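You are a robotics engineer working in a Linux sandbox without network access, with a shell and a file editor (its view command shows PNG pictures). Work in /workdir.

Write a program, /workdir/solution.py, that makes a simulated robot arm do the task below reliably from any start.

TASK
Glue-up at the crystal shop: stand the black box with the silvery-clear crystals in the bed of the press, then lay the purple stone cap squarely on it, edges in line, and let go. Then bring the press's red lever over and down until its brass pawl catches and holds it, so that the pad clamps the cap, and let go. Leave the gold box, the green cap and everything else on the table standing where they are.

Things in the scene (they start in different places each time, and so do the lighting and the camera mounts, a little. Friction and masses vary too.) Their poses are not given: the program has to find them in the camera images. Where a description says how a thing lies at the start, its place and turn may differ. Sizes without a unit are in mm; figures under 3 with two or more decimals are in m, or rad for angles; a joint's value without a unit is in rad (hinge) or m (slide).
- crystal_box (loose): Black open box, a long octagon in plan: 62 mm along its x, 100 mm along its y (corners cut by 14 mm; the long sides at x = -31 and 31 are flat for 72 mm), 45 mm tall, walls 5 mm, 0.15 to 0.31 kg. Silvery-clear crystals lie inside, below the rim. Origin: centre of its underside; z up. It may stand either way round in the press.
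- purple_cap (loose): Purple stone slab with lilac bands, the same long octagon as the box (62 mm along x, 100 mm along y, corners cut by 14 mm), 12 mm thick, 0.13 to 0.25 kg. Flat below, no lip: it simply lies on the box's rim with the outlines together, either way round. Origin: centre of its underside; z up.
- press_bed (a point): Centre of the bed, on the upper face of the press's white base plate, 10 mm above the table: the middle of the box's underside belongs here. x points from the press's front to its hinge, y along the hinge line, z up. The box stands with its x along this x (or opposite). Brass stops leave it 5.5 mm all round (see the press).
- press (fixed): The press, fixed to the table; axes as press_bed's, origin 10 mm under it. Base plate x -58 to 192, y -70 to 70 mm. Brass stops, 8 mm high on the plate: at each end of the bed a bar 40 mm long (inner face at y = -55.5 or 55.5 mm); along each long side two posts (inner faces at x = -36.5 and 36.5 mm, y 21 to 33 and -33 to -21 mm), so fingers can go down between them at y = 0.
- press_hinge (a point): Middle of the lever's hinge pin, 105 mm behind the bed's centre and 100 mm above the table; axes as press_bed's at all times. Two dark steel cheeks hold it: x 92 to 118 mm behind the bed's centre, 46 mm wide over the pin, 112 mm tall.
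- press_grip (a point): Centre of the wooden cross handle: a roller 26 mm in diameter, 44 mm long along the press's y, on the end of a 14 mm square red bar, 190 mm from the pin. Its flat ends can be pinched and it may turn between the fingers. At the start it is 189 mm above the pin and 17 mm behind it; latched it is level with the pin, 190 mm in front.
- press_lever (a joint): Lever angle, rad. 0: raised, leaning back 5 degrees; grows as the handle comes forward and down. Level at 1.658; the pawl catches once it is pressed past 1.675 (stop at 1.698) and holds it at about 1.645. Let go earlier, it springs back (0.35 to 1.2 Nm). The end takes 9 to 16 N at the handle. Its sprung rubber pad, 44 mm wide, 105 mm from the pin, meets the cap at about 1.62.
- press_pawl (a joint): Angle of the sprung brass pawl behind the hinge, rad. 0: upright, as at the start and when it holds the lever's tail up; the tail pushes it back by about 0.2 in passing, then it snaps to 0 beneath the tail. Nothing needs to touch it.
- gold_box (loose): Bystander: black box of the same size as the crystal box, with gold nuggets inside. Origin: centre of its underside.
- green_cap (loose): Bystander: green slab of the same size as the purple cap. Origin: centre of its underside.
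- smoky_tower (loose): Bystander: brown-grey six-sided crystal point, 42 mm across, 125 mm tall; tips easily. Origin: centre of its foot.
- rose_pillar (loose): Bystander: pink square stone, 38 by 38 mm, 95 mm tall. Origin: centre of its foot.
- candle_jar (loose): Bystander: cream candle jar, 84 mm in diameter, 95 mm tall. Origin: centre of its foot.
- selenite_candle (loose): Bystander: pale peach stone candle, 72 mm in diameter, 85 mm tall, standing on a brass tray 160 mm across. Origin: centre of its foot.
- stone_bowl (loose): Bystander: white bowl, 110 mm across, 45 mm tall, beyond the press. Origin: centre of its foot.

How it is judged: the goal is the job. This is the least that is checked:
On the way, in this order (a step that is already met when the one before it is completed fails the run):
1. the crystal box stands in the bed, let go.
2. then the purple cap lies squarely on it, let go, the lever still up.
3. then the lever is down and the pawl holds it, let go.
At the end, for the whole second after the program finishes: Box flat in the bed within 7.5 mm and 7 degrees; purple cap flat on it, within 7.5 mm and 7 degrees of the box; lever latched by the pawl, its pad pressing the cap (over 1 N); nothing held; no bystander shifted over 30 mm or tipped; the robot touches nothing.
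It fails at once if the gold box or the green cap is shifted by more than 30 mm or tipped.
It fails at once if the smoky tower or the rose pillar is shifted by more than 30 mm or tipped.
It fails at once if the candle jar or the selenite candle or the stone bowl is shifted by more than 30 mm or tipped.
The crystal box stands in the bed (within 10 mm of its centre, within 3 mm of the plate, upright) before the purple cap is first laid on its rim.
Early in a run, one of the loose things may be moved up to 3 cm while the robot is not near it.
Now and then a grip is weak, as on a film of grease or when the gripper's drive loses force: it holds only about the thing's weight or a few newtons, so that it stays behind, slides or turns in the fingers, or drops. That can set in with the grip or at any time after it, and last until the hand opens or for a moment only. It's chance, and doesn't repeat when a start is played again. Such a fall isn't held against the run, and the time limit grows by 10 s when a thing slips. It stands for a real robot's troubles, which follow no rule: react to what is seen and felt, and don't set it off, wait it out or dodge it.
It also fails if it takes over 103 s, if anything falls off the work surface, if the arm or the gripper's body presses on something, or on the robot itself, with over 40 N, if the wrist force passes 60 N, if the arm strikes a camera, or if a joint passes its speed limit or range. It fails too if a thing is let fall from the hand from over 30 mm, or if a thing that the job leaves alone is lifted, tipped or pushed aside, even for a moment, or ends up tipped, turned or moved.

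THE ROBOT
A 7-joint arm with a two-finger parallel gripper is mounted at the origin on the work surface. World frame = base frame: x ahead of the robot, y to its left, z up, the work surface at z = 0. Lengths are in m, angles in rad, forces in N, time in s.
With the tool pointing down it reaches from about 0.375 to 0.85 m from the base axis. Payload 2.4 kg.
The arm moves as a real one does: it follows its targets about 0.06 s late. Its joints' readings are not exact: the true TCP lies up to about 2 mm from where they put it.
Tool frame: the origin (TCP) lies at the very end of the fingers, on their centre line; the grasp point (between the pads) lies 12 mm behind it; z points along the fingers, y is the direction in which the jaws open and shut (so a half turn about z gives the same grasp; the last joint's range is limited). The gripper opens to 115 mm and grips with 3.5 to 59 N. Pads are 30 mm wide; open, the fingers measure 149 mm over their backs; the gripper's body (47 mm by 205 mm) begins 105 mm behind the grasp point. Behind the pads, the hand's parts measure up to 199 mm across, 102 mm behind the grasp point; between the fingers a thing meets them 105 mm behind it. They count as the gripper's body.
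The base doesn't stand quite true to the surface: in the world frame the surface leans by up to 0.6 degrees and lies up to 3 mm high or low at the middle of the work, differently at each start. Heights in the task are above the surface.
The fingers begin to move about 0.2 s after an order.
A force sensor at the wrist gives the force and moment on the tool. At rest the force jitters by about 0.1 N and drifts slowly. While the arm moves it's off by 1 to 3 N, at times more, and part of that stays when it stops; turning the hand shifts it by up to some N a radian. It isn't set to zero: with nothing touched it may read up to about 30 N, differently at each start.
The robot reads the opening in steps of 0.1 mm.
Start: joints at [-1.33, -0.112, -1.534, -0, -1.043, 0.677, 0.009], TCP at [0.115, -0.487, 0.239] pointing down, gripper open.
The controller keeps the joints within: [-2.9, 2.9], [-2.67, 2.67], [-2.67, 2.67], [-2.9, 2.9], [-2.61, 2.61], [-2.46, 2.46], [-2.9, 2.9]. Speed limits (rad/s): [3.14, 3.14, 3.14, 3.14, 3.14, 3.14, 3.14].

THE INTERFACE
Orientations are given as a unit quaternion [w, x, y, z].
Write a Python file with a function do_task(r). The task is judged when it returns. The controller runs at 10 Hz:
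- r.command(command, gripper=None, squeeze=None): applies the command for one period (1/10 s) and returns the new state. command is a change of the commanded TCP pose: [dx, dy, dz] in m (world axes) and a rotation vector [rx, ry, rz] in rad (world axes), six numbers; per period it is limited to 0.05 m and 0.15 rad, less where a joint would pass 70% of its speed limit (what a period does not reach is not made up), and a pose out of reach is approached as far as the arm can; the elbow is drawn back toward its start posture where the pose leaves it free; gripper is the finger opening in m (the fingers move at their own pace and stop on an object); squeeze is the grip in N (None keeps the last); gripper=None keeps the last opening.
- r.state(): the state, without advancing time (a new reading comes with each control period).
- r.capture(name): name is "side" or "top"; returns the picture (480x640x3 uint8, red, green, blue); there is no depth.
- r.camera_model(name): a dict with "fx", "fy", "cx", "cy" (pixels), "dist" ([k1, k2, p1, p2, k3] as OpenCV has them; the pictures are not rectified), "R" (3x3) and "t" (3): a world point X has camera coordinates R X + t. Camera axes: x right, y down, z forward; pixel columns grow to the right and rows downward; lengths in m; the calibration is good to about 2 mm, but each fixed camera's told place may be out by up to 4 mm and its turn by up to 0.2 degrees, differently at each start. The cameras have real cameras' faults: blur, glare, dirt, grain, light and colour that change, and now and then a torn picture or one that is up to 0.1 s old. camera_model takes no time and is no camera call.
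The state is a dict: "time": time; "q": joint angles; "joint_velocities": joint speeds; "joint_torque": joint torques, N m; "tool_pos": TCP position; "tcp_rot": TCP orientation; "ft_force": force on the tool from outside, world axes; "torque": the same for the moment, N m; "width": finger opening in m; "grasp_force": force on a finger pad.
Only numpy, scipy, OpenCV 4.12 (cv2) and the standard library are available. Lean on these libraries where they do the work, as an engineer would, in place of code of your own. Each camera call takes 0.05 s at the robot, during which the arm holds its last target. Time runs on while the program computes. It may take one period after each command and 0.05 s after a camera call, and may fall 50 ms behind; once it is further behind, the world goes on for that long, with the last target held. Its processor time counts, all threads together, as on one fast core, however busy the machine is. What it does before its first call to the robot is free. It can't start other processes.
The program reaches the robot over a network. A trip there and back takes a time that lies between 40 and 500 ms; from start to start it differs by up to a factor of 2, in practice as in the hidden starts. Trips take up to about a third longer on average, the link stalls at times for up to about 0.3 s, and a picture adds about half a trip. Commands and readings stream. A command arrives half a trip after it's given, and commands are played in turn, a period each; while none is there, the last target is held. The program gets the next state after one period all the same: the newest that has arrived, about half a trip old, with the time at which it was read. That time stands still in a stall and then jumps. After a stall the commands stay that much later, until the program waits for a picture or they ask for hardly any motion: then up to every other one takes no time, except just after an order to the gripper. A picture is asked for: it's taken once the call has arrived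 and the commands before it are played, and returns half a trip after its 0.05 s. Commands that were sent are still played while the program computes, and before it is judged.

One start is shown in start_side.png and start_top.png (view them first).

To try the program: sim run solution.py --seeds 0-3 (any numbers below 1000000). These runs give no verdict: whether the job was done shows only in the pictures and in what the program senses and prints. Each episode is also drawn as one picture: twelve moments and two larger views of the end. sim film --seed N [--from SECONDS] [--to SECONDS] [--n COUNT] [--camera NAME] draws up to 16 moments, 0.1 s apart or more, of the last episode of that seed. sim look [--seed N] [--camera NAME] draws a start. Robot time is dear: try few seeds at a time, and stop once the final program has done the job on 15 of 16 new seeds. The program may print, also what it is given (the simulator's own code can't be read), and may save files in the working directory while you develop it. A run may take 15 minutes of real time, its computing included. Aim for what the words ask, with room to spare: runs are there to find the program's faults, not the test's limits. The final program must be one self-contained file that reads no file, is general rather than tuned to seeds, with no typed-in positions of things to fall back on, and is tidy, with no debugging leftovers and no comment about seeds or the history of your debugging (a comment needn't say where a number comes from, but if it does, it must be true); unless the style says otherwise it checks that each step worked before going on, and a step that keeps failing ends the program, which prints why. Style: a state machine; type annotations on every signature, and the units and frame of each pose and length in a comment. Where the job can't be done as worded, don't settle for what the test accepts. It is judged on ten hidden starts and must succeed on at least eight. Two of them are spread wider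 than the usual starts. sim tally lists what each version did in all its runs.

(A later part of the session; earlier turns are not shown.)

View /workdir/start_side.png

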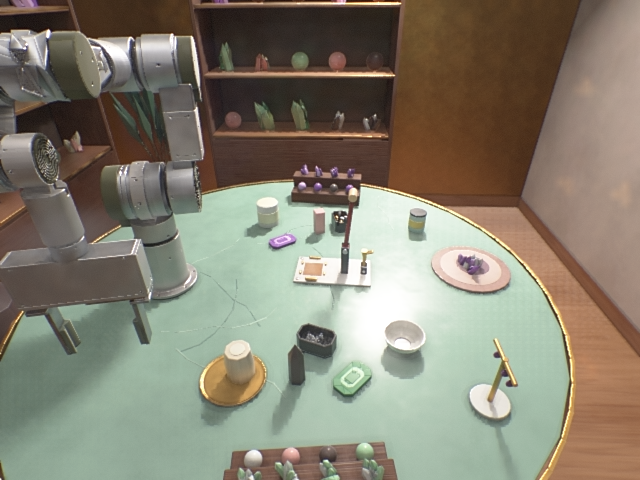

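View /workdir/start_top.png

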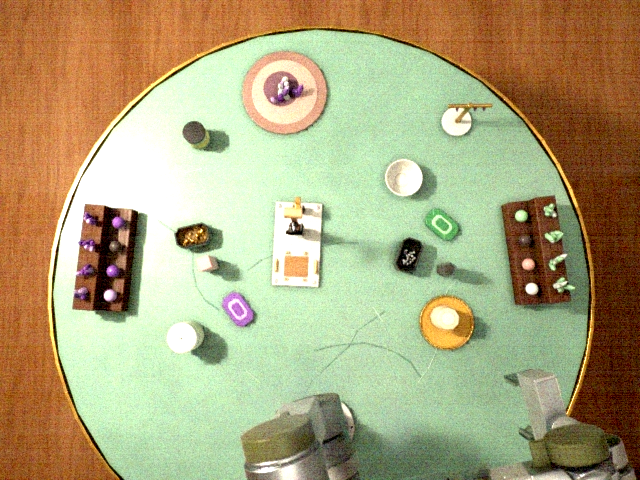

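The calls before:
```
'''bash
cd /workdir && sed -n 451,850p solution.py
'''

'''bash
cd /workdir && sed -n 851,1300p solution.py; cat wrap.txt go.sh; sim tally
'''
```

```text

def grow(mask: Array, radius: float) -> Array:
    """A map mask widened by a radius (m)."""
    return cv2.dilate(mask.astype(np.uint8), disc(radius)) > 0


def solid(mask: Array, radius: float = 0.009) -> Array:
    """The parts of a map mask that hold a disc of this radius (m)."""
    return cv2.morphologyEx(mask.astype(np.uint8), cv2.MORPH_OPEN, disc(radius)) > 0


def fill(points: Array) -> Array:
    """Map mask of the convex hull of world points (m)."""
    cells = (points - MAP_XY[0, 0])[:, ::-1] / CELL
    hull = cv2.convexHull(np.rint(cells * 16).astype(np.int32))
    return cv2.fillConvexPoly(np.zeros(MAP_XY.shape[:2], np.uint8), hull, 1, shift=4) > 0


@dataclass(frozen=True)
class Prism:
    """An upright solid standing on the table."""

    corners: Array  # world xy, m
    top: float  # height above the table, m


class Marks:
    """Maps, true at one height (m), of how a picture differs from the bare green table."""

    def __init__(self, view: View, height: float, known: list[Prism]) -> None:
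        plan = cv2.GaussianBlur(view.plan(height), None, 1.0)
        ground = view.camera.sample(view.image, lift(MAP_XY[::4, ::4], 0.0))
        coarse = cv2.medianBlur(ground.astype(np.uint8), 21).astype(np.float32)
        table = cv2.resize(coarse, plan.shape[1::-1])
        tint, table_tint = ((rgb[..., 1] - rgb[..., 0]) / (rgb[..., 1] + 25) for rgb in (plan, table))
        silhouettes = [fill(np.vstack([view.camera.slide(prism.corners, z, height) for z in (0.0, prism.top)]))
                       for prism in known]
        self.unknown = ~grow(np.any(silhouettes, axis=0), 0.009)
        self.darkness = np.maximum(1 - plan[..., 1] / (table[..., 1] + 1), 0)
        self.bleached = (plan[..., 1] > 250) & (tint > -0.007) & (table[..., 1] > 235)
        self.coloured = (tint < 0.4 * np.maximum(table_tint, 0) - 0.005) & ~self.bleached & self.unknown


def strangers(top: View, side: View, known: list[Prism]) -> dict[float, Array]:
    """Map masks, by height (m), of all that is not in `known`.

    Pale things are told by their colour, in the side picture where glare blinds the top
    one. The tower, which from above looks like a shadow, is the darkest upright column;
    only its narrower point rises above the candles.
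    """
    above = Marks(top, CANDLE_HEIGHT / 2, known)
    beside = [Marks(side, z, known) for z in (0.012, 0.04, 0.08)]
    in_glare = above.bleached & above.unknown & beside[1].coloured & (beside[0].coloured | beside[0].bleached)
    pale = solid(above.coloured) | grow(solid(in_glare), 0.003)
    column = np.min([marks.darkness for marks in beside], axis=0)
    score = cv2.GaussianBlur(above.darkness * (column + 0.05) ** 2 * above.unknown, None, 0.01 / CELL)
    score *= WORK_AREA & ~grow(solid(above.coloured | (above.darkness > 0.5), 0.03), 0.012)
    tower = MAP_XY[np.unravel_index(score.argmax(), score.shape)]
    distance = np.linalg.norm(MAP_XY - tower, axis=-1)
    return {CANDLE_HEIGHT: pale | (distance < TOWER_RADIUS + 0.005),
            TOWER_HEIGHT: (distance < TOWER_RADIUS - 0.003) | solid(pale & (above.darkness > 0.4))}


class Obstacles:
    """What stands on the table, as signed distance maps (m) by height (m)."""

    def __init__(self, prisms: list[Prism], masks: dict[float, Array]) -> None:
        masks = dict(masks)
        for prism in prisms:
            masks[prism.top] = masks.get(prism.top, False) | fill(prism.corners)
        self.distances = {
            top: CELL * (cv2.distanceTransform(np.uint8(~mask), cv2.DIST_L2, 5)
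                         - cv2.distanceTransform(np.uint8(mask), cv2.DIST_L2, 5))
            for top, mask in masks.items() if mask.any()}

    def clearance(self, points: Array, above: float = 0.0) -> Array:
        """The least room (m) of point sets (..., n, 3) from what rises over `above` (m)."""
        cells = np.rint((points[..., :2] - MAP_XY[0, 0]) / CELL).astype(int)
        rows, columns = np.moveaxis(np.clip(cells, 0, np.array(MAP_XY.shape[:2]) - 1), -1, 0)
        return np.min([np.maximum(distance[rows, columns], points[..., 2] - top).min(axis=-1)
                       for top, distance in self.distances.items() if top > above + 0.001], axis=0)


def press_prisms(bed: Pose) -> list[Prism]:
    """The press with its lever raised."""
    parts = [(PLATE, BED_HEIGHT), (UPRIGHT, LEVER_TOP)]
    for sign in (-1, 1):
        parts.append(((-0.02, 0.02, sign * BAR_FACE, sign * 0.063), STOP_HEIGHT))
        parts.append(((sign * POST_FACE, sign * 0.044, -0.033, 0.033), STOP_HEIGHT))
    return [Prism(bed.to_world(rectangle(*extent)), top) for extent, top in parts]


@dataclass(frozen=True)
class Kind:
    """One of the two things to be moved; lengths in m."""

    name: str
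    height: float
    grip_height: float  # of the fingertips above its underside
    sag: float  # how far it may hang lower than planned after sliding in the fingers


BOX = Kind("crystal box", BOX_HEIGHT, 0.020, 0.020)
CAP = Kind("purple cap", CAP_HEIGHT, 0.0016, 0.010)


@dataclass
class Scene:
    """What one look at the table shows."""

    poses: dict[Kind, Pose]  # of those that were seen
    rough: bool  # the cap lies in glare, so its pose is less exact
    prisms: list[Prism]  # the press and the recognised bystanders
    masks: dict[float, Array]  # everything else, by height (m)

    def obstacles(self, without: Kind | None = None) -> Obstacles:
        """All that is in the way, leaving out the thing being handled."""
        things = [Prism(pose.to_world(octagon()), pose.base + kind.height)
                  for kind, pose in self.poses.items() if kind != without]
        return Obstacles(self.prisms + things, self.masks)


def read_scene(top: View, side: View, bed: Pose, seated_box: Pose | None,
               expected_box: Pose | None) -> Scene:
    """Find the things. A box known to be in the bed may be hidden under the cap."""
    cap, rough = find_cap(top, bed, seated_box), False
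    if cap is None or np.percentile(purpleness(top.colours(cap, STONE, CAP_HEIGHT)), 15) < 10:
        cap = find_cap(side, bed, seated_box) or cap
        rough = cap is not None and cap.base < BOX_HEIGHT
    box, other_boxes = find_boxes(top, side, bed, cap, expected_box)
    if seated_box and cap and np.linalg.norm(cap.xy - seated_box.xy) < LENGTH:
        box = seated_box
        other_boxes = [pose for pose in other_boxes if np.linalg.norm(pose.xy - box.xy) > WIDTH]
    green = find_slab(top, False, 0.65) or find_slab(side, False, 0.55)
    prisms = press_prisms(bed) + [Prism(pose.to_world(octagon()), BOX_HEIGHT) for pose in other_boxes]
    if green is not None:
        prisms.append(Prism(green.to_world(octagon(WIDTH + 0.008, LENGTH + 0.008)), CAP_HEIGHT))
    poses = {kind: pose for kind, pose in ((BOX, box), (CAP, cap)) if pose is not None}
    known = prisms + [Prism(pose.to_world(octagon()), pose.base + kind.height)
                      for kind, pose in poses.items()]
    return Scene(poses, rough, prisms, strangers(top, side, known))


# ----------------------------------------------------------------- planning
# A hand pose is an array [x, y, z, heading, tilt]: the TCP's world xy and height above
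# the table (m), the world heading of the jaw axis, and the lean about that axis (rad).
OPEN, FINGER, PAD = 0.115, 0.017, 0.030  # full opening, finger thickness, pad width, m
FINGERTIP = 0.0158  # from the TCP to the back of a shut finger's tip, as measured, m
WRIST_LENGTH = 0.35  # from the TCP back to the wrist's pitch axis, m
NEAREST = 0.37  # least distance of the wrist from the base axis, m
TRAVEL_HEIGHT = 0.16  # of the empty hand's TCP, m
GRASP_ROOM, ROUTE_ROOM = 0.007, 0.012  # wanted clearances, m


def hand_pose(xy: Array, z: float, heading: float, tilt: float = 0.0) -> Array:
    """A hand pose from world xy (m), height (m), heading and tilt (rad)."""
    return np.array([*xy, z, heading, tilt])


def at_height(hand: Array, z: float) -> Array:
    """The same hand pose at another height (m)."""
    return hand_pose(hand[:2], z, *hand[3:])


def attitude(hands: Array) -> Rotation:
    """Orientation of the tool frame in the world for hand poses (..., 5)."""
    angles = np.stack([hands[..., 3] - np.pi / 2, np.pi + hands[..., 4]], axis=-1)
    return Rotation.from_euler("ZY", angles)


def carried_along(hands: Array, points: Array) -> Array:
    """World positions (n, m, 3) of tool-frame points (m, 3) at hand poses (n, 5); m."""
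    return points @ attitude(hands).as_matrix().transpose(0, 2, 1) + hands[:, None, :3]


def hand_points(opening: float) -> Array:
    """Tool-frame points (m) that outline the fingers, the body and the wrist."""
    grids = [([-PAD / 2, 0, PAD / 2], np.outer([-1, 1], opening / 2 + np.array([0, FINGER])), [0, -0.06]),
             ([-0.0235, 0.0235], np.linspace(-0.1025, 0.1025, 11), [-0.114, -0.2])]
    points = [np.stack(np.meshgrid(x, np.ravel(y), z), axis=-1).reshape(-1, 3) for x, y, z in grids]
    ring = np.array([turn(angle)[0] for angle in np.arange(12) * np.pi / 6])
    return np.vstack(points + [lift(0.04 * ring, -0.2), lift(0.09 * ring, 0.05 - WRIST_LENGTH)])


def thing_points(pose: Pose, hand: Array) -> Array:
    """Tool-frame points (m) round the underside of a thing gripped at this hand pose."""
    rim = np.vstack([octagon(), outline(octagon(), 0.02)[0]])
    return attitude(hand).inv().apply(lift(pose.to_world(rim), pose.base) - hand[:3])


def neutral_heading(xy: Array) -> float:
    """The heading (rad) at world xy (m) with the last joint in the middle of its range."""
    return float(np.arctan2(xy[1], xy[0]) + np.pi / 2)


def easy_heading(xy: Array, heading: float) -> float:
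    """Of the headings (rad) that give the same grasp at xy (m), the one nearest neutral."""
    return neutral_heading(xy) + wrap_half(heading - neutral_heading(xy))


def within_reach(hands: Array) -> Array:
    """Whether a lean keeps the wrist far enough from the base, for hand poses (n, 5)."""
    wrist = carried_along(hands, np.array([[0, 0, -WRIST_LENGTH]]))[:, 0, :2]
    return (hands[:, 4] == 0) | (np.linalg.norm(wrist, axis=1) > NEAREST)


@dataclass(frozen=True)
class Grasp:
    """How a thing is taken."""

    hand: Array  # hand pose
    width: float  # of the thing between the pads, m
    opening: float  # of the jaws round it, m
    room: float  # clearance of the open hand, m


def end_grasp(kind: Kind, pose: Pose, obstacles: Obstacles) -> Grasp:
    """The upright grasp by the two ends, the only one whose hand clears the raised lever."""
    hand = hand_pose(pose.xy, pose.base + kind.grip_height, easy_heading(pose.xy, pose.yaw + np.pi / 2))
    room = obstacles.clearance(carried_along(hand[None], hand_points(OPEN)), pose.base)[0]
    return Grasp(hand, LENGTH, OPEN, float(room))


def side_grasp(kind: Kind, pose: Pose, obstacles: Obstacles, rough: bool) -> Grasp:
    """The roomiest grasp by the long sides, leaning or off centre only where that helps."""
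    opening = WIDTH + (0.034 if rough else 0.018)
    offsets, tilts = np.reshape(np.meshgrid([0, -0.012, 0.012], np.radians([0, -10, 10, -20, 20])), (2, -1))
    hands = np.array([
        hand_pose(pose.to_world([0, offset]), pose.base + kind.grip_height + PAD / 2 * abs(np.sin(tilt)),
                  easy_heading(pose.xy, pose.yaw), tilt) for offset, tilt in zip(offsets, tilts)])
    rooms = obstacles.clearance(carried_along(hands, hand_points(opening)), pose.base)
    merit = np.minimum(rooms, ROUTE_ROOM) - 0.2 * np.abs(offsets) - 0.012 * np.abs(tilts)
    best = np.argmax(np.where(within_reach(hands), merit, -np.inf))
    return Grasp(hands[best], WIDTH, opening, float(rooms[best]))


def free_spot(pose: Pose, grasp: Grasp, obstacles: Obstacles, bed: Pose) -> tuple[Array, Pose]:
    """Where to set a thing down so that its ends can be gripped: hand pose and its own."""
    radius, bearing, twist = np.reshape(np.meshgrid(
        np.arange(0.38, 0.72, 0.025), np.arange(-0.7, 0.71, 0.07), np.radians(np.arange(-90, 90, 30))), (3, -1))
    hands = np.stack(np.broadcast_arrays(
        radius * np.cos(bearing), radius * np.sin(bearing), grasp.hand[2] - pose.base,
        bearing + np.pi / 2 + twist, grasp.hand[4]), axis=-1)
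    hands = hands[within_reach(hands)]
    regrasp = end_grasp(CAP, pose, obstacles).hand
    regrasp[2] = grasp.hand[2]
    second_hand = attitude(grasp.hand).inv().apply(
        carried_along(regrasp[None], hand_points(OPEN))[0] - grasp.hand[:3])
    points = np.vstack([hand_points(grasp.opening), thing_points(pose, grasp.hand), second_hand])
    rooms = obstacles.clearance(carried_along(hands, points))
    detour = sum(np.linalg.norm(hands[:, :2] - end, axis=1) for end in (pose.xy, bed.xy))
    turning = np.abs(hands[:, 3] - grasp.hand[3]) + np.abs(wrap_half(hands[:, 3] - bed.yaw))
    best = np.argmax(50 * np.minimum(rooms, 0.025) - detour - 0.1 * turning)
    if rooms[best] < GRASP_ROOM:
        raise StepFailed("there is no free place to change the grip")
    hand = hands[best]
    spin = hand[3] - grasp.hand[3]
    return hand, Pose(hand[:2] + turn(spin) @ (pose.xy - grasp.hand[:2]), pose.yaw + spin)


def sweep(start: Array, goal: Array, z: float, bulge: Array, haste: float) -> Array:
    """Hand poses round the base at height z (m), pushed aside midway by `bulge` (world xy, m).

    With `haste` above 1 the hand turns early, below 1 late.
    """
    share = np.linspace(0, 1, 31)
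    ends = [complex(*end[:2]) for end in (start, goal)]
    track = np.interp(share, [0, 1], np.abs(ends)) * np.exp(1j * np.interp(share, [0, 1], np.angle(ends)))
    track += complex(*bulge) * np.sin(np.pi * share)
    track *= np.maximum(1, min(NEAREST - 0.01, *np.abs(ends)) / np.abs(track))
    turned = haste * share / (1 + (haste - 1) * share)
    return np.column_stack([track.real, track.imag, np.full(len(share), z),
                            start[3:] + np.outer(turned, goal[3:] - start[3:])])


def route(start: Array, goal: Array, points: Array, heights: Sequence[float], obstacles: Obstacles) -> Array:
    """The lowest, plainest sweep between two hand poses that keeps `points` clear."""
    bulges = [size * turn(angle)[0] for size in (0.03, 0.07, 0.12) for angle in np.arange(8) * np.pi / 4]
    shapes = list(product([np.zeros(2)] + bulges, (1, 3, 0.3)))
    tried = []
    for z in heights:
        ends = np.array([at_height(start, z), at_height(goal, z)])
        end_room = obstacles.clearance(carried_along(ends, points)).min()
        for shape in shapes if end_room >= GRASP_ROOM or z == max(heights) else ():
            path = sweep(start, goal, z, *shape)
            room = obstacles.clearance(carried_along(path, points)).min()
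            if room >= min(ROUTE_ROOM, end_room):
                return path
            tried.append((room, path))
    room, path = max(tried, key=lambda entry: entry[0])
    if room < 0:
        raise StepFailed("there is no clear way for the hand")
    return path


# ------------------------------------------------------------------- motion
PERIOD = 0.1  # s
FREE_SPEED, CARRY_SPEED, TOUCH_SPEED, SLOW_SPEED = 0.46, 0.28, 0.017, 0.008  # m/s
ACCELERATION, TURN_RATE, TWIST_RATE = 1.0, 1.35, 1.9  # m/s^2, rad/s, rad/s
TOUCH_LEAD = 0.0045  # m
TOUCH_FORCE, BUMP_FORCE = 4.0, 25.0  # N
DOWN = np.array([0.0, 0.0, -1.0])


class Arm:
    """The robot, moved by hand poses."""

    def __init__(self, robot: Any) -> None:
        self.robot = robot
        self.state = robot.state()
        self.floor = 0.0  # world z of the table, m
        self.target = self.measured()  # the commanded hand pose
        self.opening = OPEN  # the commanded opening, m
        self.holding = False
        self.zero = self.force  # the latest wrist reading with nothing touched, N

    @property
    def position(self) -> Array:
        """The measured TCP: world xy and height above the table, m."""
        return self.state["tool_pos"] + self.floor * DOWN

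    @property
    def force(self) -> Array:
        """The wrist sensor's reading (N, world axes), offset included."""
        return np.asarray(self.state["ft_force"])

    def measured(self) -> Array:
        """The measured hand pose."""
        axes = Rotation.from_quat(np.roll(self.state["tcp_rot"], -1)).as_matrix()
        neutral = neutral_heading(self.position)
        heading = neutral + np.angle(complex(*axes[:2, 1]) * np.exp(-1j * neutral))
        return np.array([*self.position, heading, np.arcsin(axes[2, 0])])

    def step(self, hand: Array, opening: float | None = None, squeeze: float | None = None) -> None:
        """Command a hand pose, and perhaps an opening (m) and a grip (N), for one period."""
        spin = (attitude(hand) * attitude(self.target).inv()).as_rotvec()
        self.state = self.robot.command(np.concatenate([hand[:3] - self.target[:3], spin]), opening, squeeze)
        self.target = hand.copy()
        self.opening = self.opening if opening is None else opening
        if self.holding and self.state["width"] < self.opening + 0.003:
            self.holding = False
            raise StepFailed("the grip was lost")

    def settle(self) -> None:
        """Wait until the arm is at its target, or has come to rest short of it."""
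        for count in range(15):
            before = self.state
            self.step(self.target)
            moved = np.linalg.norm(self.state["tool_pos"] - before["tool_pos"])
            arrived = np.linalg.norm(self.position - self.target[:3]) < 0.0015
            if self.state["time"] > before["time"] and moved < 0.0012 and (arrived or count > 3):
                return

    def synchronise(self) -> None:
        """Take the arm's pose, at rest and touching nothing, as the record of its target."""
        self.settle()
        poses = []
        for _ in range(2):
            self.step(self.target)
            poses.append(self.measured())
        self.target = np.mean(poses, axis=0)

    def follow(self, path: Array, speed: float = FREE_SPEED) -> None:
        """Run smoothly through hand poses at up to `speed` (m/s), stopping at a bump."""
        changes = np.diff(path, axis=0)
        lengths, angles = np.linalg.norm(changes[:, :3], axis=1), np.linalg.norm(changes[:, 3:], axis=1)
        twists = np.abs(np.diff(path[:, 3] - np.arctan2(path[:, 1], path[:, 0])))  # of the last joint
        times = np.append(0, np.cumsum(np.max([lengths / speed, angles / TURN_RATE, twists / TWIST_RATE], axis=0)))
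        brisk = np.sqrt(max(lengths.sum(), 0.1 * angles.sum()) / ACCELERATION)  # s, speeding up all the way
        cruise = max(times[-1], brisk, PERIOD / 2)
        ramp = max(brisk ** 2 / cruise, PERIOD / 2)
        middles = (np.arange(np.ceil((cruise + ramp) / PERIOD)) + 0.5) * PERIOD
        pace = np.sin(np.minimum(np.minimum(middles, middles[::-1]) / ramp, 1) * np.pi / 2) ** 2
        before = self.force
        for time in times[-1] * np.cumsum(pace) / pace.sum():
            self.step(np.array([np.interp(time, times, column) for column in path.T]))
            if min(np.linalg.norm(self.force - rest) for rest in (before, self.zero)) > BUMP_FORCE:
                self.step(self.measured())
                raise StepFailed("the hand bumped into something")

    def move(self, goal: Array, speed: float = FREE_SPEED) -> None:
        """Go straight to a hand pose."""
        if np.abs(goal - self.target).max() > 1e-4:
            self.follow(np.array([self.target, goal]), speed)

    def shift(self, offset: Array) -> None:
        """Go straight by an offset (m, world axes)."""
        self.move(self.target + np.append(offset, [0, 0]))

    def rise(self, z: float, speed: float = FREE_SPEED) -> None:
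        """Go straight to height z (m). From low down, start gently, or the hand swings aside."""
        if self.target[2] < min(z - 0.01, 0.1):
            self.move(at_height(self.target, self.target[2] + 0.005), TOUCH_SPEED)
        self.move(at_height(self.target, z), speed)

    def touch(self, direction: Array, distance: float, force: float = TOUCH_FORCE,
              speed: float = TOUCH_SPEED, lead: float = TOUCH_LEAD) -> Array | None:
        """Creep along a world unit vector, at most `distance` (m), until resisted by `force` (N).

        Returns the TCP's position at the contact, or None. The target advances at `speed`
```

```text
        (m/s) only on fresh readings and stays within `lead` (m) of them, bounding the force.
        """
        start, sent, last_time = self.target, 0.0, -1.0
        for _ in range(int(2 * (distance + lead) / (speed * PERIOD)) + 10):
            gone = (self.position - start[:3]) @ direction
            if (self.zero - self.force) @ direction > force:
                contact = self.position
                self.step(start + np.append(direction * gone, [0, 0]))
                return contact
            if gone > distance:
                break
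            if self.state["time"] > last_time:
                sent = max(sent, min(sent + speed * PERIOD, gone + lead))
            last_time = self.state["time"]
            self.step(start + np.append(direction * sent, [0, 0]))
        return None

    def unload(self, direction: Array, gap: float) -> None:
        """Come to rest `gap` (m) from what was just touched along a world unit vector.

        The arm keeps pressing until its target is well clear, so it draws back further first.
        """
        contact = self.target
        for count in range(1, 12):
            self.step(contact - np.append(direction * min(0.004 * count, 0.008 + 0.001 * count), [0, 0]))
            if (contact[:3] - self.position) @ direction > 0.0005:
                break
        self.move(contact - np.append(direction * gap, [0, 0]))
        self.settle()

    def tare(self) -> None:
        """Let the arm come to rest and take the wrist reading as no force."""
        self.settle()
        self.zero = self.force

    def set_jaws(self, opening: float, squeeze: float | None = None) -> None:
        """Order an opening (m) and a grip (N), and wait until the fingers have stopped."""
        start = self.state["width"]
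        self.step(self.target, opening, squeeze)
        for count in range(25):
            before = self.state
            self.step(self.target)
            width = self.state["width"]
            still = self.state["time"] > before["time"] and abs(width - before["width"]) < 0.0004
            if abs(width - opening) < 0.002 or (still and (abs(width - start) > 0.003 or count > 9)):
                return

    def release(self, opening: float) -> None:
        """Open the jaws to `opening` (m) on purpose."""
        self.holding = False
        self.set_jaws(opening)


# ------------------------------------------------------------ state machine
GRIP, LEVER_GRIP = 28.0, 32.0  # N
SEATING_FORCE = 14.0  # N
CARRY_HEIGHTS = (0.033, 0.071, 0.115, 0.145)  # of a thing's underside; low, in case it drops, m
PRESS_FORCE = 20.0  # at the handle: more than the lever takes, so it has met its stop, N
YIELD = 3e-5  # how far the hand gives way to the lever each period, m/N
PARK_RADIUS, PARK_BEARING = 0.39, 1.1  # where the arm is out of the picture: m, rad
MEND_UNTIL = {BOX: 38.0, CAP: 66.0}  # later than this (s), mending a small error would overrun
ATTEMPTS = 4


class State(Enum):
    """The steps of the job."""

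    FIND_PRESS = auto()
    FEEL_BED = auto()
    INSPECT = auto()
    CHANGE_GRIP = auto()
    PLACE = auto()
    PULL_LEVER = auto()
    DONE = auto()


class Job:
    """Each state is a method that returns the next state or raises StepFailed."""

    bed: Pose
    scene: Scene

    def __init__(self, robot: Any) -> None:
        self.robot = robot
        self.arm = Arm(robot)
        self.cameras = {name: Camera(robot.camera_model(name)) for name in ("top", "side")}
        self.kind = BOX  # the thing being worked on
        self.seated_box: Pose | None = None
        self.first_views: tuple[View, ...] = ()
        self.failures = {state: 0 for state in State}
        self.placings = {BOX: 0, CAP: 0}
        self.box_laid = False  # the hand set the box down in the bed, rather than dropping it

    def run(self) -> None:
        """Step through the states, retrying failed ones, until done or out of attempts."""
        steps = {State.FIND_PRESS: (self.find_press, State.FIND_PRESS),
                 State.FEEL_BED: (self.feel_bed, State.FEEL_BED),
                 State.INSPECT: (self.inspect, State.INSPECT),
                 State.CHANGE_GRIP: (self.change_grip, State.INSPECT),
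                 State.PLACE: (self.place, State.INSPECT),
                 State.PULL_LEVER: (self.pull_lever, State.PULL_LEVER)}
        state = State.FIND_PRESS
        while state is not State.DONE:
            action, retry = steps[state]
            try:
                self.log(state.name)
                state = action()
            except StepFailed as reason:
                self.log(f"{state.name} failed: {reason}")
                self.failures[state] += 1
                if state is not State.FIND_PRESS:
                    self.back_off()
                if self.failures[state] >= ATTEMPTS:
                    self.log(f"giving up: {state.name} keeps failing ({reason})")
                    return
                state = retry
        self.log("done: the cap is clamped on the box")

    def log(self, text: str) -> None:
        """Print a line with the time."""
        print(f"{self.arm.state['time']:5.1f} s  {text}")

    def back_off(self) -> None:
        """After a failure: put down what is held, open the hand and rise."""
        arm = self.arm
        try:
            arm.settle()
            if arm.holding:
                arm.touch(DOWN, arm.target[2])
        except StepFailed as reason:
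            self.log(f"while backing off: {reason}")
        arm.release(min(max(arm.opening, arm.state["width"]) + 0.03, OPEN))
        arm.rise(max(arm.target[2], TRAVEL_HEIGHT))
        arm.synchronise()

    def view(self, name: str, count: int = 1) -> View:
        """The median of some pictures, which drops grain and torn frames."""
        pictures = np.array([self.robot.capture(name) for _ in range(count)])
        return View(self.cameras[name], np.sort(pictures, axis=0)[count // 2].astype(np.float32))

    def go_over(self, goal: Array, opening: float) -> None:
        """Bring the empty hand over a hand pose, setting its opening (m) on the way."""
        arm = self.arm
        heights = [z for z in (TRAVEL_HEIGHT, LEVER_TOP + 0.03) if z >= goal[2]]
        if np.linalg.norm(goal[:2] - arm.target[:2]) < 0.02 and goal[2] < BOX_HEIGHT:
            heights.insert(0, goal[2] + BOX_HEIGHT)  # only a turn over the same thing
        path = route(arm.target, goal, hand_points(OPEN), heights, self.scene.obstacles())
        arm.rise(path[0, 2])
        arm.step(arm.target, opening)
        arm.follow(path)

    def find_press(self) -> State:
        """Find the press from the start pose, and see on which side the box lies."""
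        top, side = self.first_views = self.view("top", 3), self.view("side")
        bed = find_bed(top) or find_bed(side)
        if bed is None:
            raise StepFailed("the press is not seen")
        self.bed = bed
        box, _ = find_boxes(top, side, self.bed)
        self.scene = Scene({BOX: box} if box else {}, False, press_prisms(self.bed), {})
        return State.FEEL_BED

    def feel_bed(self) -> State:
        """Touch the plate, a bar and a post with shut fingers, and align the cameras to that."""
        arm, bed = self.arm, self.bed
        gap = 0.013 + 0.003 * self.failures[State.FEEL_BED]
        corner = np.array([PAD / 2 - POST_FACE, FINGERTIP - BAR_FACE])  # TCP when on both stops
        start = hand_pose(bed.to_world(corner + gap), BED_HEIGHT + 0.009, bed.yaw + np.pi / 2)
        to_bar, to_post = (np.append(turn(bed.yaw) @ axis, 0) for axis in ([0, -1], [-1, 0]))
        self.go_over(start, 0.0)
        arm.move(at_height(start, 0.04))
        arm.synchronise()
        arm.move(start)
        arm.tare()
        contacts = []
        for direction, distance, back in ((DOWN, 0.02, 0.004), (to_bar, 2 * gap, 0.011), (to_post, 2 * gap, 0.005)):
            contacts.append(arm.touch(direction, distance))
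            if contacts[-1] is None:
                raise StepFailed("the bed is not where the camera shows it")
            arm.unload(direction, back)
        plate, bar, post = contacts
        felt = np.array([bed.to_local(post[:2])[0], bed.to_local(bar[:2])[1]]) - corner
        rise = plate[2] - BED_HEIGHT
        self.bed = replace(bed, xy=bed.to_world(felt))
        arm.floor += rise
        arm.target[2] -= rise
        for view in self.first_views:
            view.camera.shift[2] = arm.floor
            view.camera.shift[:2] += bed_offset(view, self.bed)
        self.log(f"bed felt {np.round(felt * 1e3, 1)} mm from where it was seen, table at {rise * 1e3:.1f} mm")
        return State.INSPECT

    def goal(self) -> Pose:
        """Where the current thing belongs."""
        if self.kind is BOX:
            return self.bed
        return replace(self.seated_box, base=BED_HEIGHT + BOX_HEIGHT)

    def in_place(self) -> bool:
        """Whether the current thing is where it belongs; small errors are mended if there is time."""
        pose, goal = self.scene.poses.get(self.kind), self.goal()
        if pose is None:
            raise StepFailed(f"the {self.kind.name} is not seen")
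        offset, angle = goal.to_local(pose.xy), np.degrees(wrap_half(pose.yaw - goal.yaw))
        if np.linalg.norm(offset) < 0.03 and pose is not self.seated_box:
            self.log(f"{self.kind.name} is off by {np.round(offset * 1e3, 1)} mm, {angle:.1f} degrees")
        fussy = self.placings[self.kind] < 2 and self.arm.state["time"] < MEND_UNTIL[self.kind]
        most, most_angle = (0.003, 3.0) if fussy else (0.005, 5.0)
        return pose is self.seated_box or (np.linalg.norm(offset) < most and abs(angle) < most_angle)

    def square_box(self) -> None:
        """The jaws centre and square a box along its length better than a picture full of
        shadows shows it, so if the two roughly agree, only its x is taken from the picture."""
        box = self.scene.poses.get(BOX)
        if self.box_laid and box is not None and box is not self.seated_box:
            x, y = self.bed.to_local(box.xy)
            if abs(y) < 0.008 and abs(wrap_half(box.yaw - self.bed.yaw)) < np.radians(7):
                self.scene.poses[BOX] = replace(self.bed, xy=self.bed.to_world([x, 0]))

    def inspect(self) -> State:
        """Look at the table with the arm out of the way, and choose the next step."""
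        arm = self.arm
        upcoming = self.scene.poses.get(CAP if self.placings[BOX] else BOX)
        left = (upcoming.xy[1] if upcoming else arm.target[1]) > 0
        xy = turn(PARK_BEARING if left else -PARK_BEARING) @ [PARK_RADIUS, 0]
        self.go_over(hand_pose(xy, TRAVEL_HEIGHT, neutral_heading(xy)), OPEN)
        expected = self.bed if self.box_laid else self.scene.poses.get(BOX)
        self.scene = read_scene(self.view("top", 3), self.view("side"), self.bed, self.seated_box, expected)
        self.square_box()
        self.kind = BOX
        if not self.in_place():
            self.seated_box = None
        else:
            self.kind, self.seated_box = CAP, self.scene.poses[BOX]
            if self.in_place():
                return State.PULL_LEVER
        if self.placings[self.kind] >= ATTEMPTS:
            raise StepFailed(f"the {self.kind.name} will not stay in its place")
        grasp = end_grasp(self.kind, self.scene.poses[self.kind], self.scene.obstacles(self.kind))
        self.log(f"{self.kind.name}: {grasp.room * 1e3:.0f} mm of room for a grip by its ends")
        if grasp.room < GRASP_ROOM or (self.kind is CAP and self.scene.rough):
            return State.CHANGE_GRIP
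        return State.PLACE

    def change_grip(self) -> State:
        """Take a thing whose ends are hemmed in by its sides and set it down in the open."""
        pose, obstacles = self.scene.poses[self.kind], self.scene.obstacles(self.kind)
        rough = self.kind is CAP and self.scene.rough
        grasp = side_grasp(self.kind, pose, obstacles, rough)
        if grasp.room < -ROUTE_ROOM:
            raise StepFailed(f"there is no room to grip the {self.kind.name}")
        hand, spot = free_spot(pose, grasp, obstacles, self.bed)
        self.go_over(grasp.hand, grasp.opening)
        surprise = self.transfer(grasp, hand, 0.0, obstacles)
        self.scene.poses[self.kind] = spot
        return State.INSPECT if pose.base > 0 or abs(surprise) > 0.008 else State.PLACE

    def place(self) -> State:
        """Take the thing by its ends and put it where it belongs in the press."""
        obstacles, goal = self.scene.obstacles(self.kind), self.goal()
        grasp = end_grasp(self.kind, self.scene.poses[self.kind], obstacles)
        self.go_over(grasp.hand, OPEN)
        self.placings[self.kind] += 1
        self.transfer(grasp, end_grasp(self.kind, goal, obstacles).hand, goal.base, obstacles)
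        self.box_laid = self.box_laid or self.kind is BOX
        return State.INSPECT

    def pick(self, grasp: Grasp, pose: Pose) -> None:
        """Lower the open hand round the thing, feeling the way past its top, and grip it."""
        arm, top = self.arm, pose.base + self.kind.height
        corner = grasp.hand[2] - pose.base - self.kind.grip_height  # a leaning finger's low corner
        arm.move(at_height(grasp.hand, top + corner + 0.007))
        arm.tare()
        feel_ground = self.kind is CAP and pose.base < BOX_HEIGHT
        contact = arm.touch(DOWN, self.kind.height + 0.014 if feel_ground else 0.01)
        if contact is None and feel_ground:
            raise StepFailed("the fingers found no table")
        if contact is not None and (not feel_ground or contact[2] - corner > top - 0.006):
            raise StepFailed(f"a finger landed on the {self.kind.name}")
        if feel_ground:
            arm.unload(DOWN, self.kind.grip_height)
        else:
            arm.move(grasp.hand, 0.04)
            arm.settle()
        self.grip(grasp.width, GRIP)

    def grip(self, width: float, squeeze: float) -> None:
        """Close with `squeeze` (N) on something `width` (m) wide, and check that it is there."""
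        arm = self.arm
        arm.set_jaws(width - 0.015, squeeze)
        if abs(arm.state["width"] - width) > 0.003:
            raise StepFailed(f"the jaws closed to {arm.state['width'] * 1e3:.1f} mm, not {width * 1e3:.0f}")
        arm.holding = True

    def transfer(self, grasp: Grasp, goal: Array, base: float, obstacles: Obstacles) -> float:
        """Pick the thing, carry it low to a hand pose and let it go on a surface at height
        `base` (m). Returns how much higher than expected (m) it met the surface."""
        arm, pose = self.arm, self.scene.poses[self.kind]
        hang = grasp.hand[2] - pose.base
        points = np.vstack([hand_points(grasp.width), thing_points(pose, grasp.hand)])
        heights = [hang + z for z in CARRY_HEIGHTS if z > max(pose.base, base) + 0.01]
        path = route(grasp.hand, goal, points, heights, obstacles)
        self.box_laid = self.box_laid and self.kind is not BOX
        self.pick(grasp, pose)
        arm.rise(path[0, 2], CARRY_SPEED)
        arm.follow(path, CARRY_SPEED)
        arm.move(at_height(goal, base + hang + self.kind.sag), CARRY_SPEED)
        arm.tare()
        contact = arm.touch(DOWN, self.kind.sag + 0.008)  # None if it slid up in a weak grip
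        surprise = arm.position[2] - hang - base
        if contact is not None and surprise > 0.004:  # it may have tipped in the grip: press it flat
            arm.touch(DOWN, surprise, SEATING_FORCE, SLOW_SPEED, 2 * TOUCH_LEAD)
        if contact is not None:
            arm.unload(DOWN, 0.0005)
        self.log(f"{self.kind.name} touched down {surprise * 1e3:.1f} mm above the expected height")
        arm.release(grasp.opening)
        return float(surprise)

    def pull_lever(self) -> State:
        """Pinch the roller's ends, swing it down against its stop, let go and look."""
        arm, bed = self.arm, self.bed
        if self.failures[State.PULL_LEVER] and self.latched():
            return State.DONE
        back, across = (np.append(turn(bed.yaw) @ axis, 0) for axis in ([1, 0], [0, 1]))
        lowest_radius = np.linalg.norm(bed.to_world([HINGE_X - LEVER_LENGTH, 0]))
        tilt = float(np.clip((NEAREST + 0.01 - lowest_radius) / WRIST_LENGTH, 0, 0.3))
        hinge = hand_pose(bed.to_world([HINGE_X, 0]), HINGE_HEIGHT, bed.yaw + np.pi / 2, tilt)
        hinge[:3] += attitude(hinge).apply([0, 0, 0.017])  # the roller lies this deep between the pads

        def spoke(angle: float) -> Array:
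            return -back * np.cos(LEVER_LEVEL - angle) - DOWN * np.sin(LEVER_LEVEL - angle)

        def at_angle(angle: float) -> Array:
            return hinge + np.append(LEVER_LENGTH * spoke(angle), [0, 0])

        self.go_over(at_angle(0), ROLLER_LENGTH + 0.03)
        arm.move(at_angle(0))
        arm.tare()
        self.grip(ROLLER_LENGTH, LEVER_GRIP)

        near = LEVER_LEVEL - 0.01
        for angle in near * np.sin(np.linspace(0, np.pi / 2, 35)) ** 2:
            before = arm.state["time"]
            arm.step(at_angle(angle))
            if arm.state["time"] > before:
                radial = arm.position - hinge[:3]
                radial /= np.linalg.norm(radial)
                load = arm.force - arm.zero
                hinge[:3] += YIELD * (radial * (load @ radial) + across * (load @ across))
        chord = spoke(LEVER_STOP) - spoke(near)
        arm.touch(chord / np.linalg.norm(chord), LEVER_LENGTH * np.linalg.norm(chord) + 0.008,
                  PRESS_FORCE, SLOW_SPEED, 0.025)
        arm.shift(-0.006 * DOWN)
        arm.release(ROLLER_LENGTH + 0.03)
        arm.move(at_height(arm.target, TRAVEL_HEIGHT + 0.04))
        if not self.latched():
            raise StepFailed("the pawl did not hold the lever")
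        return State.DONE

    def latched(self) -> bool:
        """Whether the lever, let go, is seen to stay down."""
        angle = lever_angle(self.view("side"), self.bed)
        self.log(f"lever seen at {angle:.2f} rad")
        return angle > LEVER_PAD - 0.1


def do_task(r: Any) -> None:
    """Stand the crystal box in the press, cap it and latch the lever."""
    Job(r).run()

import pickle as _p, os as _o, time as _t
class _Rec:
    def __init__(s,r): s.r=r; s.L=[]; s.P=[]; s.job=None; s.N=[]
    def state(s): return s.r.state()
    def camera_model(s,n): return s.r.camera_model(n)
    def capture(s,n):
        im=s.r.capture(n); s.P.append((n,s.r.state()['time'],im)); return im
    def command(s,c,g=None,q=None):
        st=s.r.command(c,g,q); a=s.job.arm; s.L.append(dict(st,c=np.array(c),g=g,target=a.target.copy(),floor=a.floor)); return st
def do_task(r):
    w=_Rec(r); w.job=j=Job(w); old=j.log
    def log(t): w.N.append((j.arm.state['time'],t)); old(t)
    j.log=log
    try: j.run()
    finally:
        name='/workdir/logs/%d_%d.pkl'%(_t.time()%1e6,_o.getpid())
        print(name)
        _p.dump(dict(L=w.L,P=w.P,N=w.N,T=_T,cams={k:(c.model,c.shift) for k,c in j.cameras.items()},bed=(j.bed.xy,j.bed.yaw)),open(name,'wb'))
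_T=[];_depth=[0]
def _trace(cls,n):
    f=getattr(cls,n)
    def g(self,*a,**k):
        arm=getattr(self,'arm',self); t=arm.state['time']; _depth[0]+=1
        try: return f(self,*a,**k)
        finally:
            _depth[0]-=1
            if _depth[0]==0: _T.append((t,n,arm.state['time']-t))
    setattr(cls,n,g)
for _n in 'settle synchronise follow move rise touch unload tare set_jaws step'.split(): _trace(Arm,_n)
cd /workdir; sim run ${2:-dev.py} --seeds $1 | grep -vE "FIND_PRESS$|FEEL_BED$|INSPECT$|drawn|printed|PLACE$|PULL_LEVER$|/logs/" | sed 's/(forces.*)://; s/ mm above the expected height//; s/ of room for a grip by its ends/ room/'
version 1, probe.py: 8 runs, on seeds 0-7; peak wrist force 1 N, highest fall 0 mm, largest shift of a thing to be left alone 0 mm
version 2, probe2.py: 1 runs, on seeds 3; peak wrist force 20 N, highest fall 0 mm, largest shift of a thing to be left alone 0 mm
version 3, p3.py: 1 runs, on seeds 0; peak wrist force 0 N, highest fall 0 mm, largest shift of a thing to be left alone 0 mm
version 4, probe.py: 10 runs, on seeds 104,106,114-116,120,123-125,128; peak wrist force 1 N, highest fall 0 mm, largest shift of a thing to be left alone 0 mm
version 5, dev1.py: 1 runs, on seeds 1; peak wrist force 21 N, highest fall 0 mm, largest shift of a thing to be left alone 0 mm
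version 6, dev1.py: 1 runs, on seeds 1; peak wrist force 26 N, highest fall 0 mm, largest shift of a thing to be left alone 0 mm
version 7, dev.py: 4 runs, on seeds 2-5; peak wrist force 55 N, highest fall 1 mm, largest shift of a thing to be left alone 0 mm
version 8, dev.py: 8 runs, on seeds 6-13; peak wrist force 54 N, highest fall 8 mm, largest shift of a thing to be left alone 519 mm
version 9, dev.py: 4 runs, on seeds 9,11,14-15; peak wrist force 29 N, highest fall 0 mm, largest shift of a thing to be left alone 0 mm
The program as it stands hasn't run.
```

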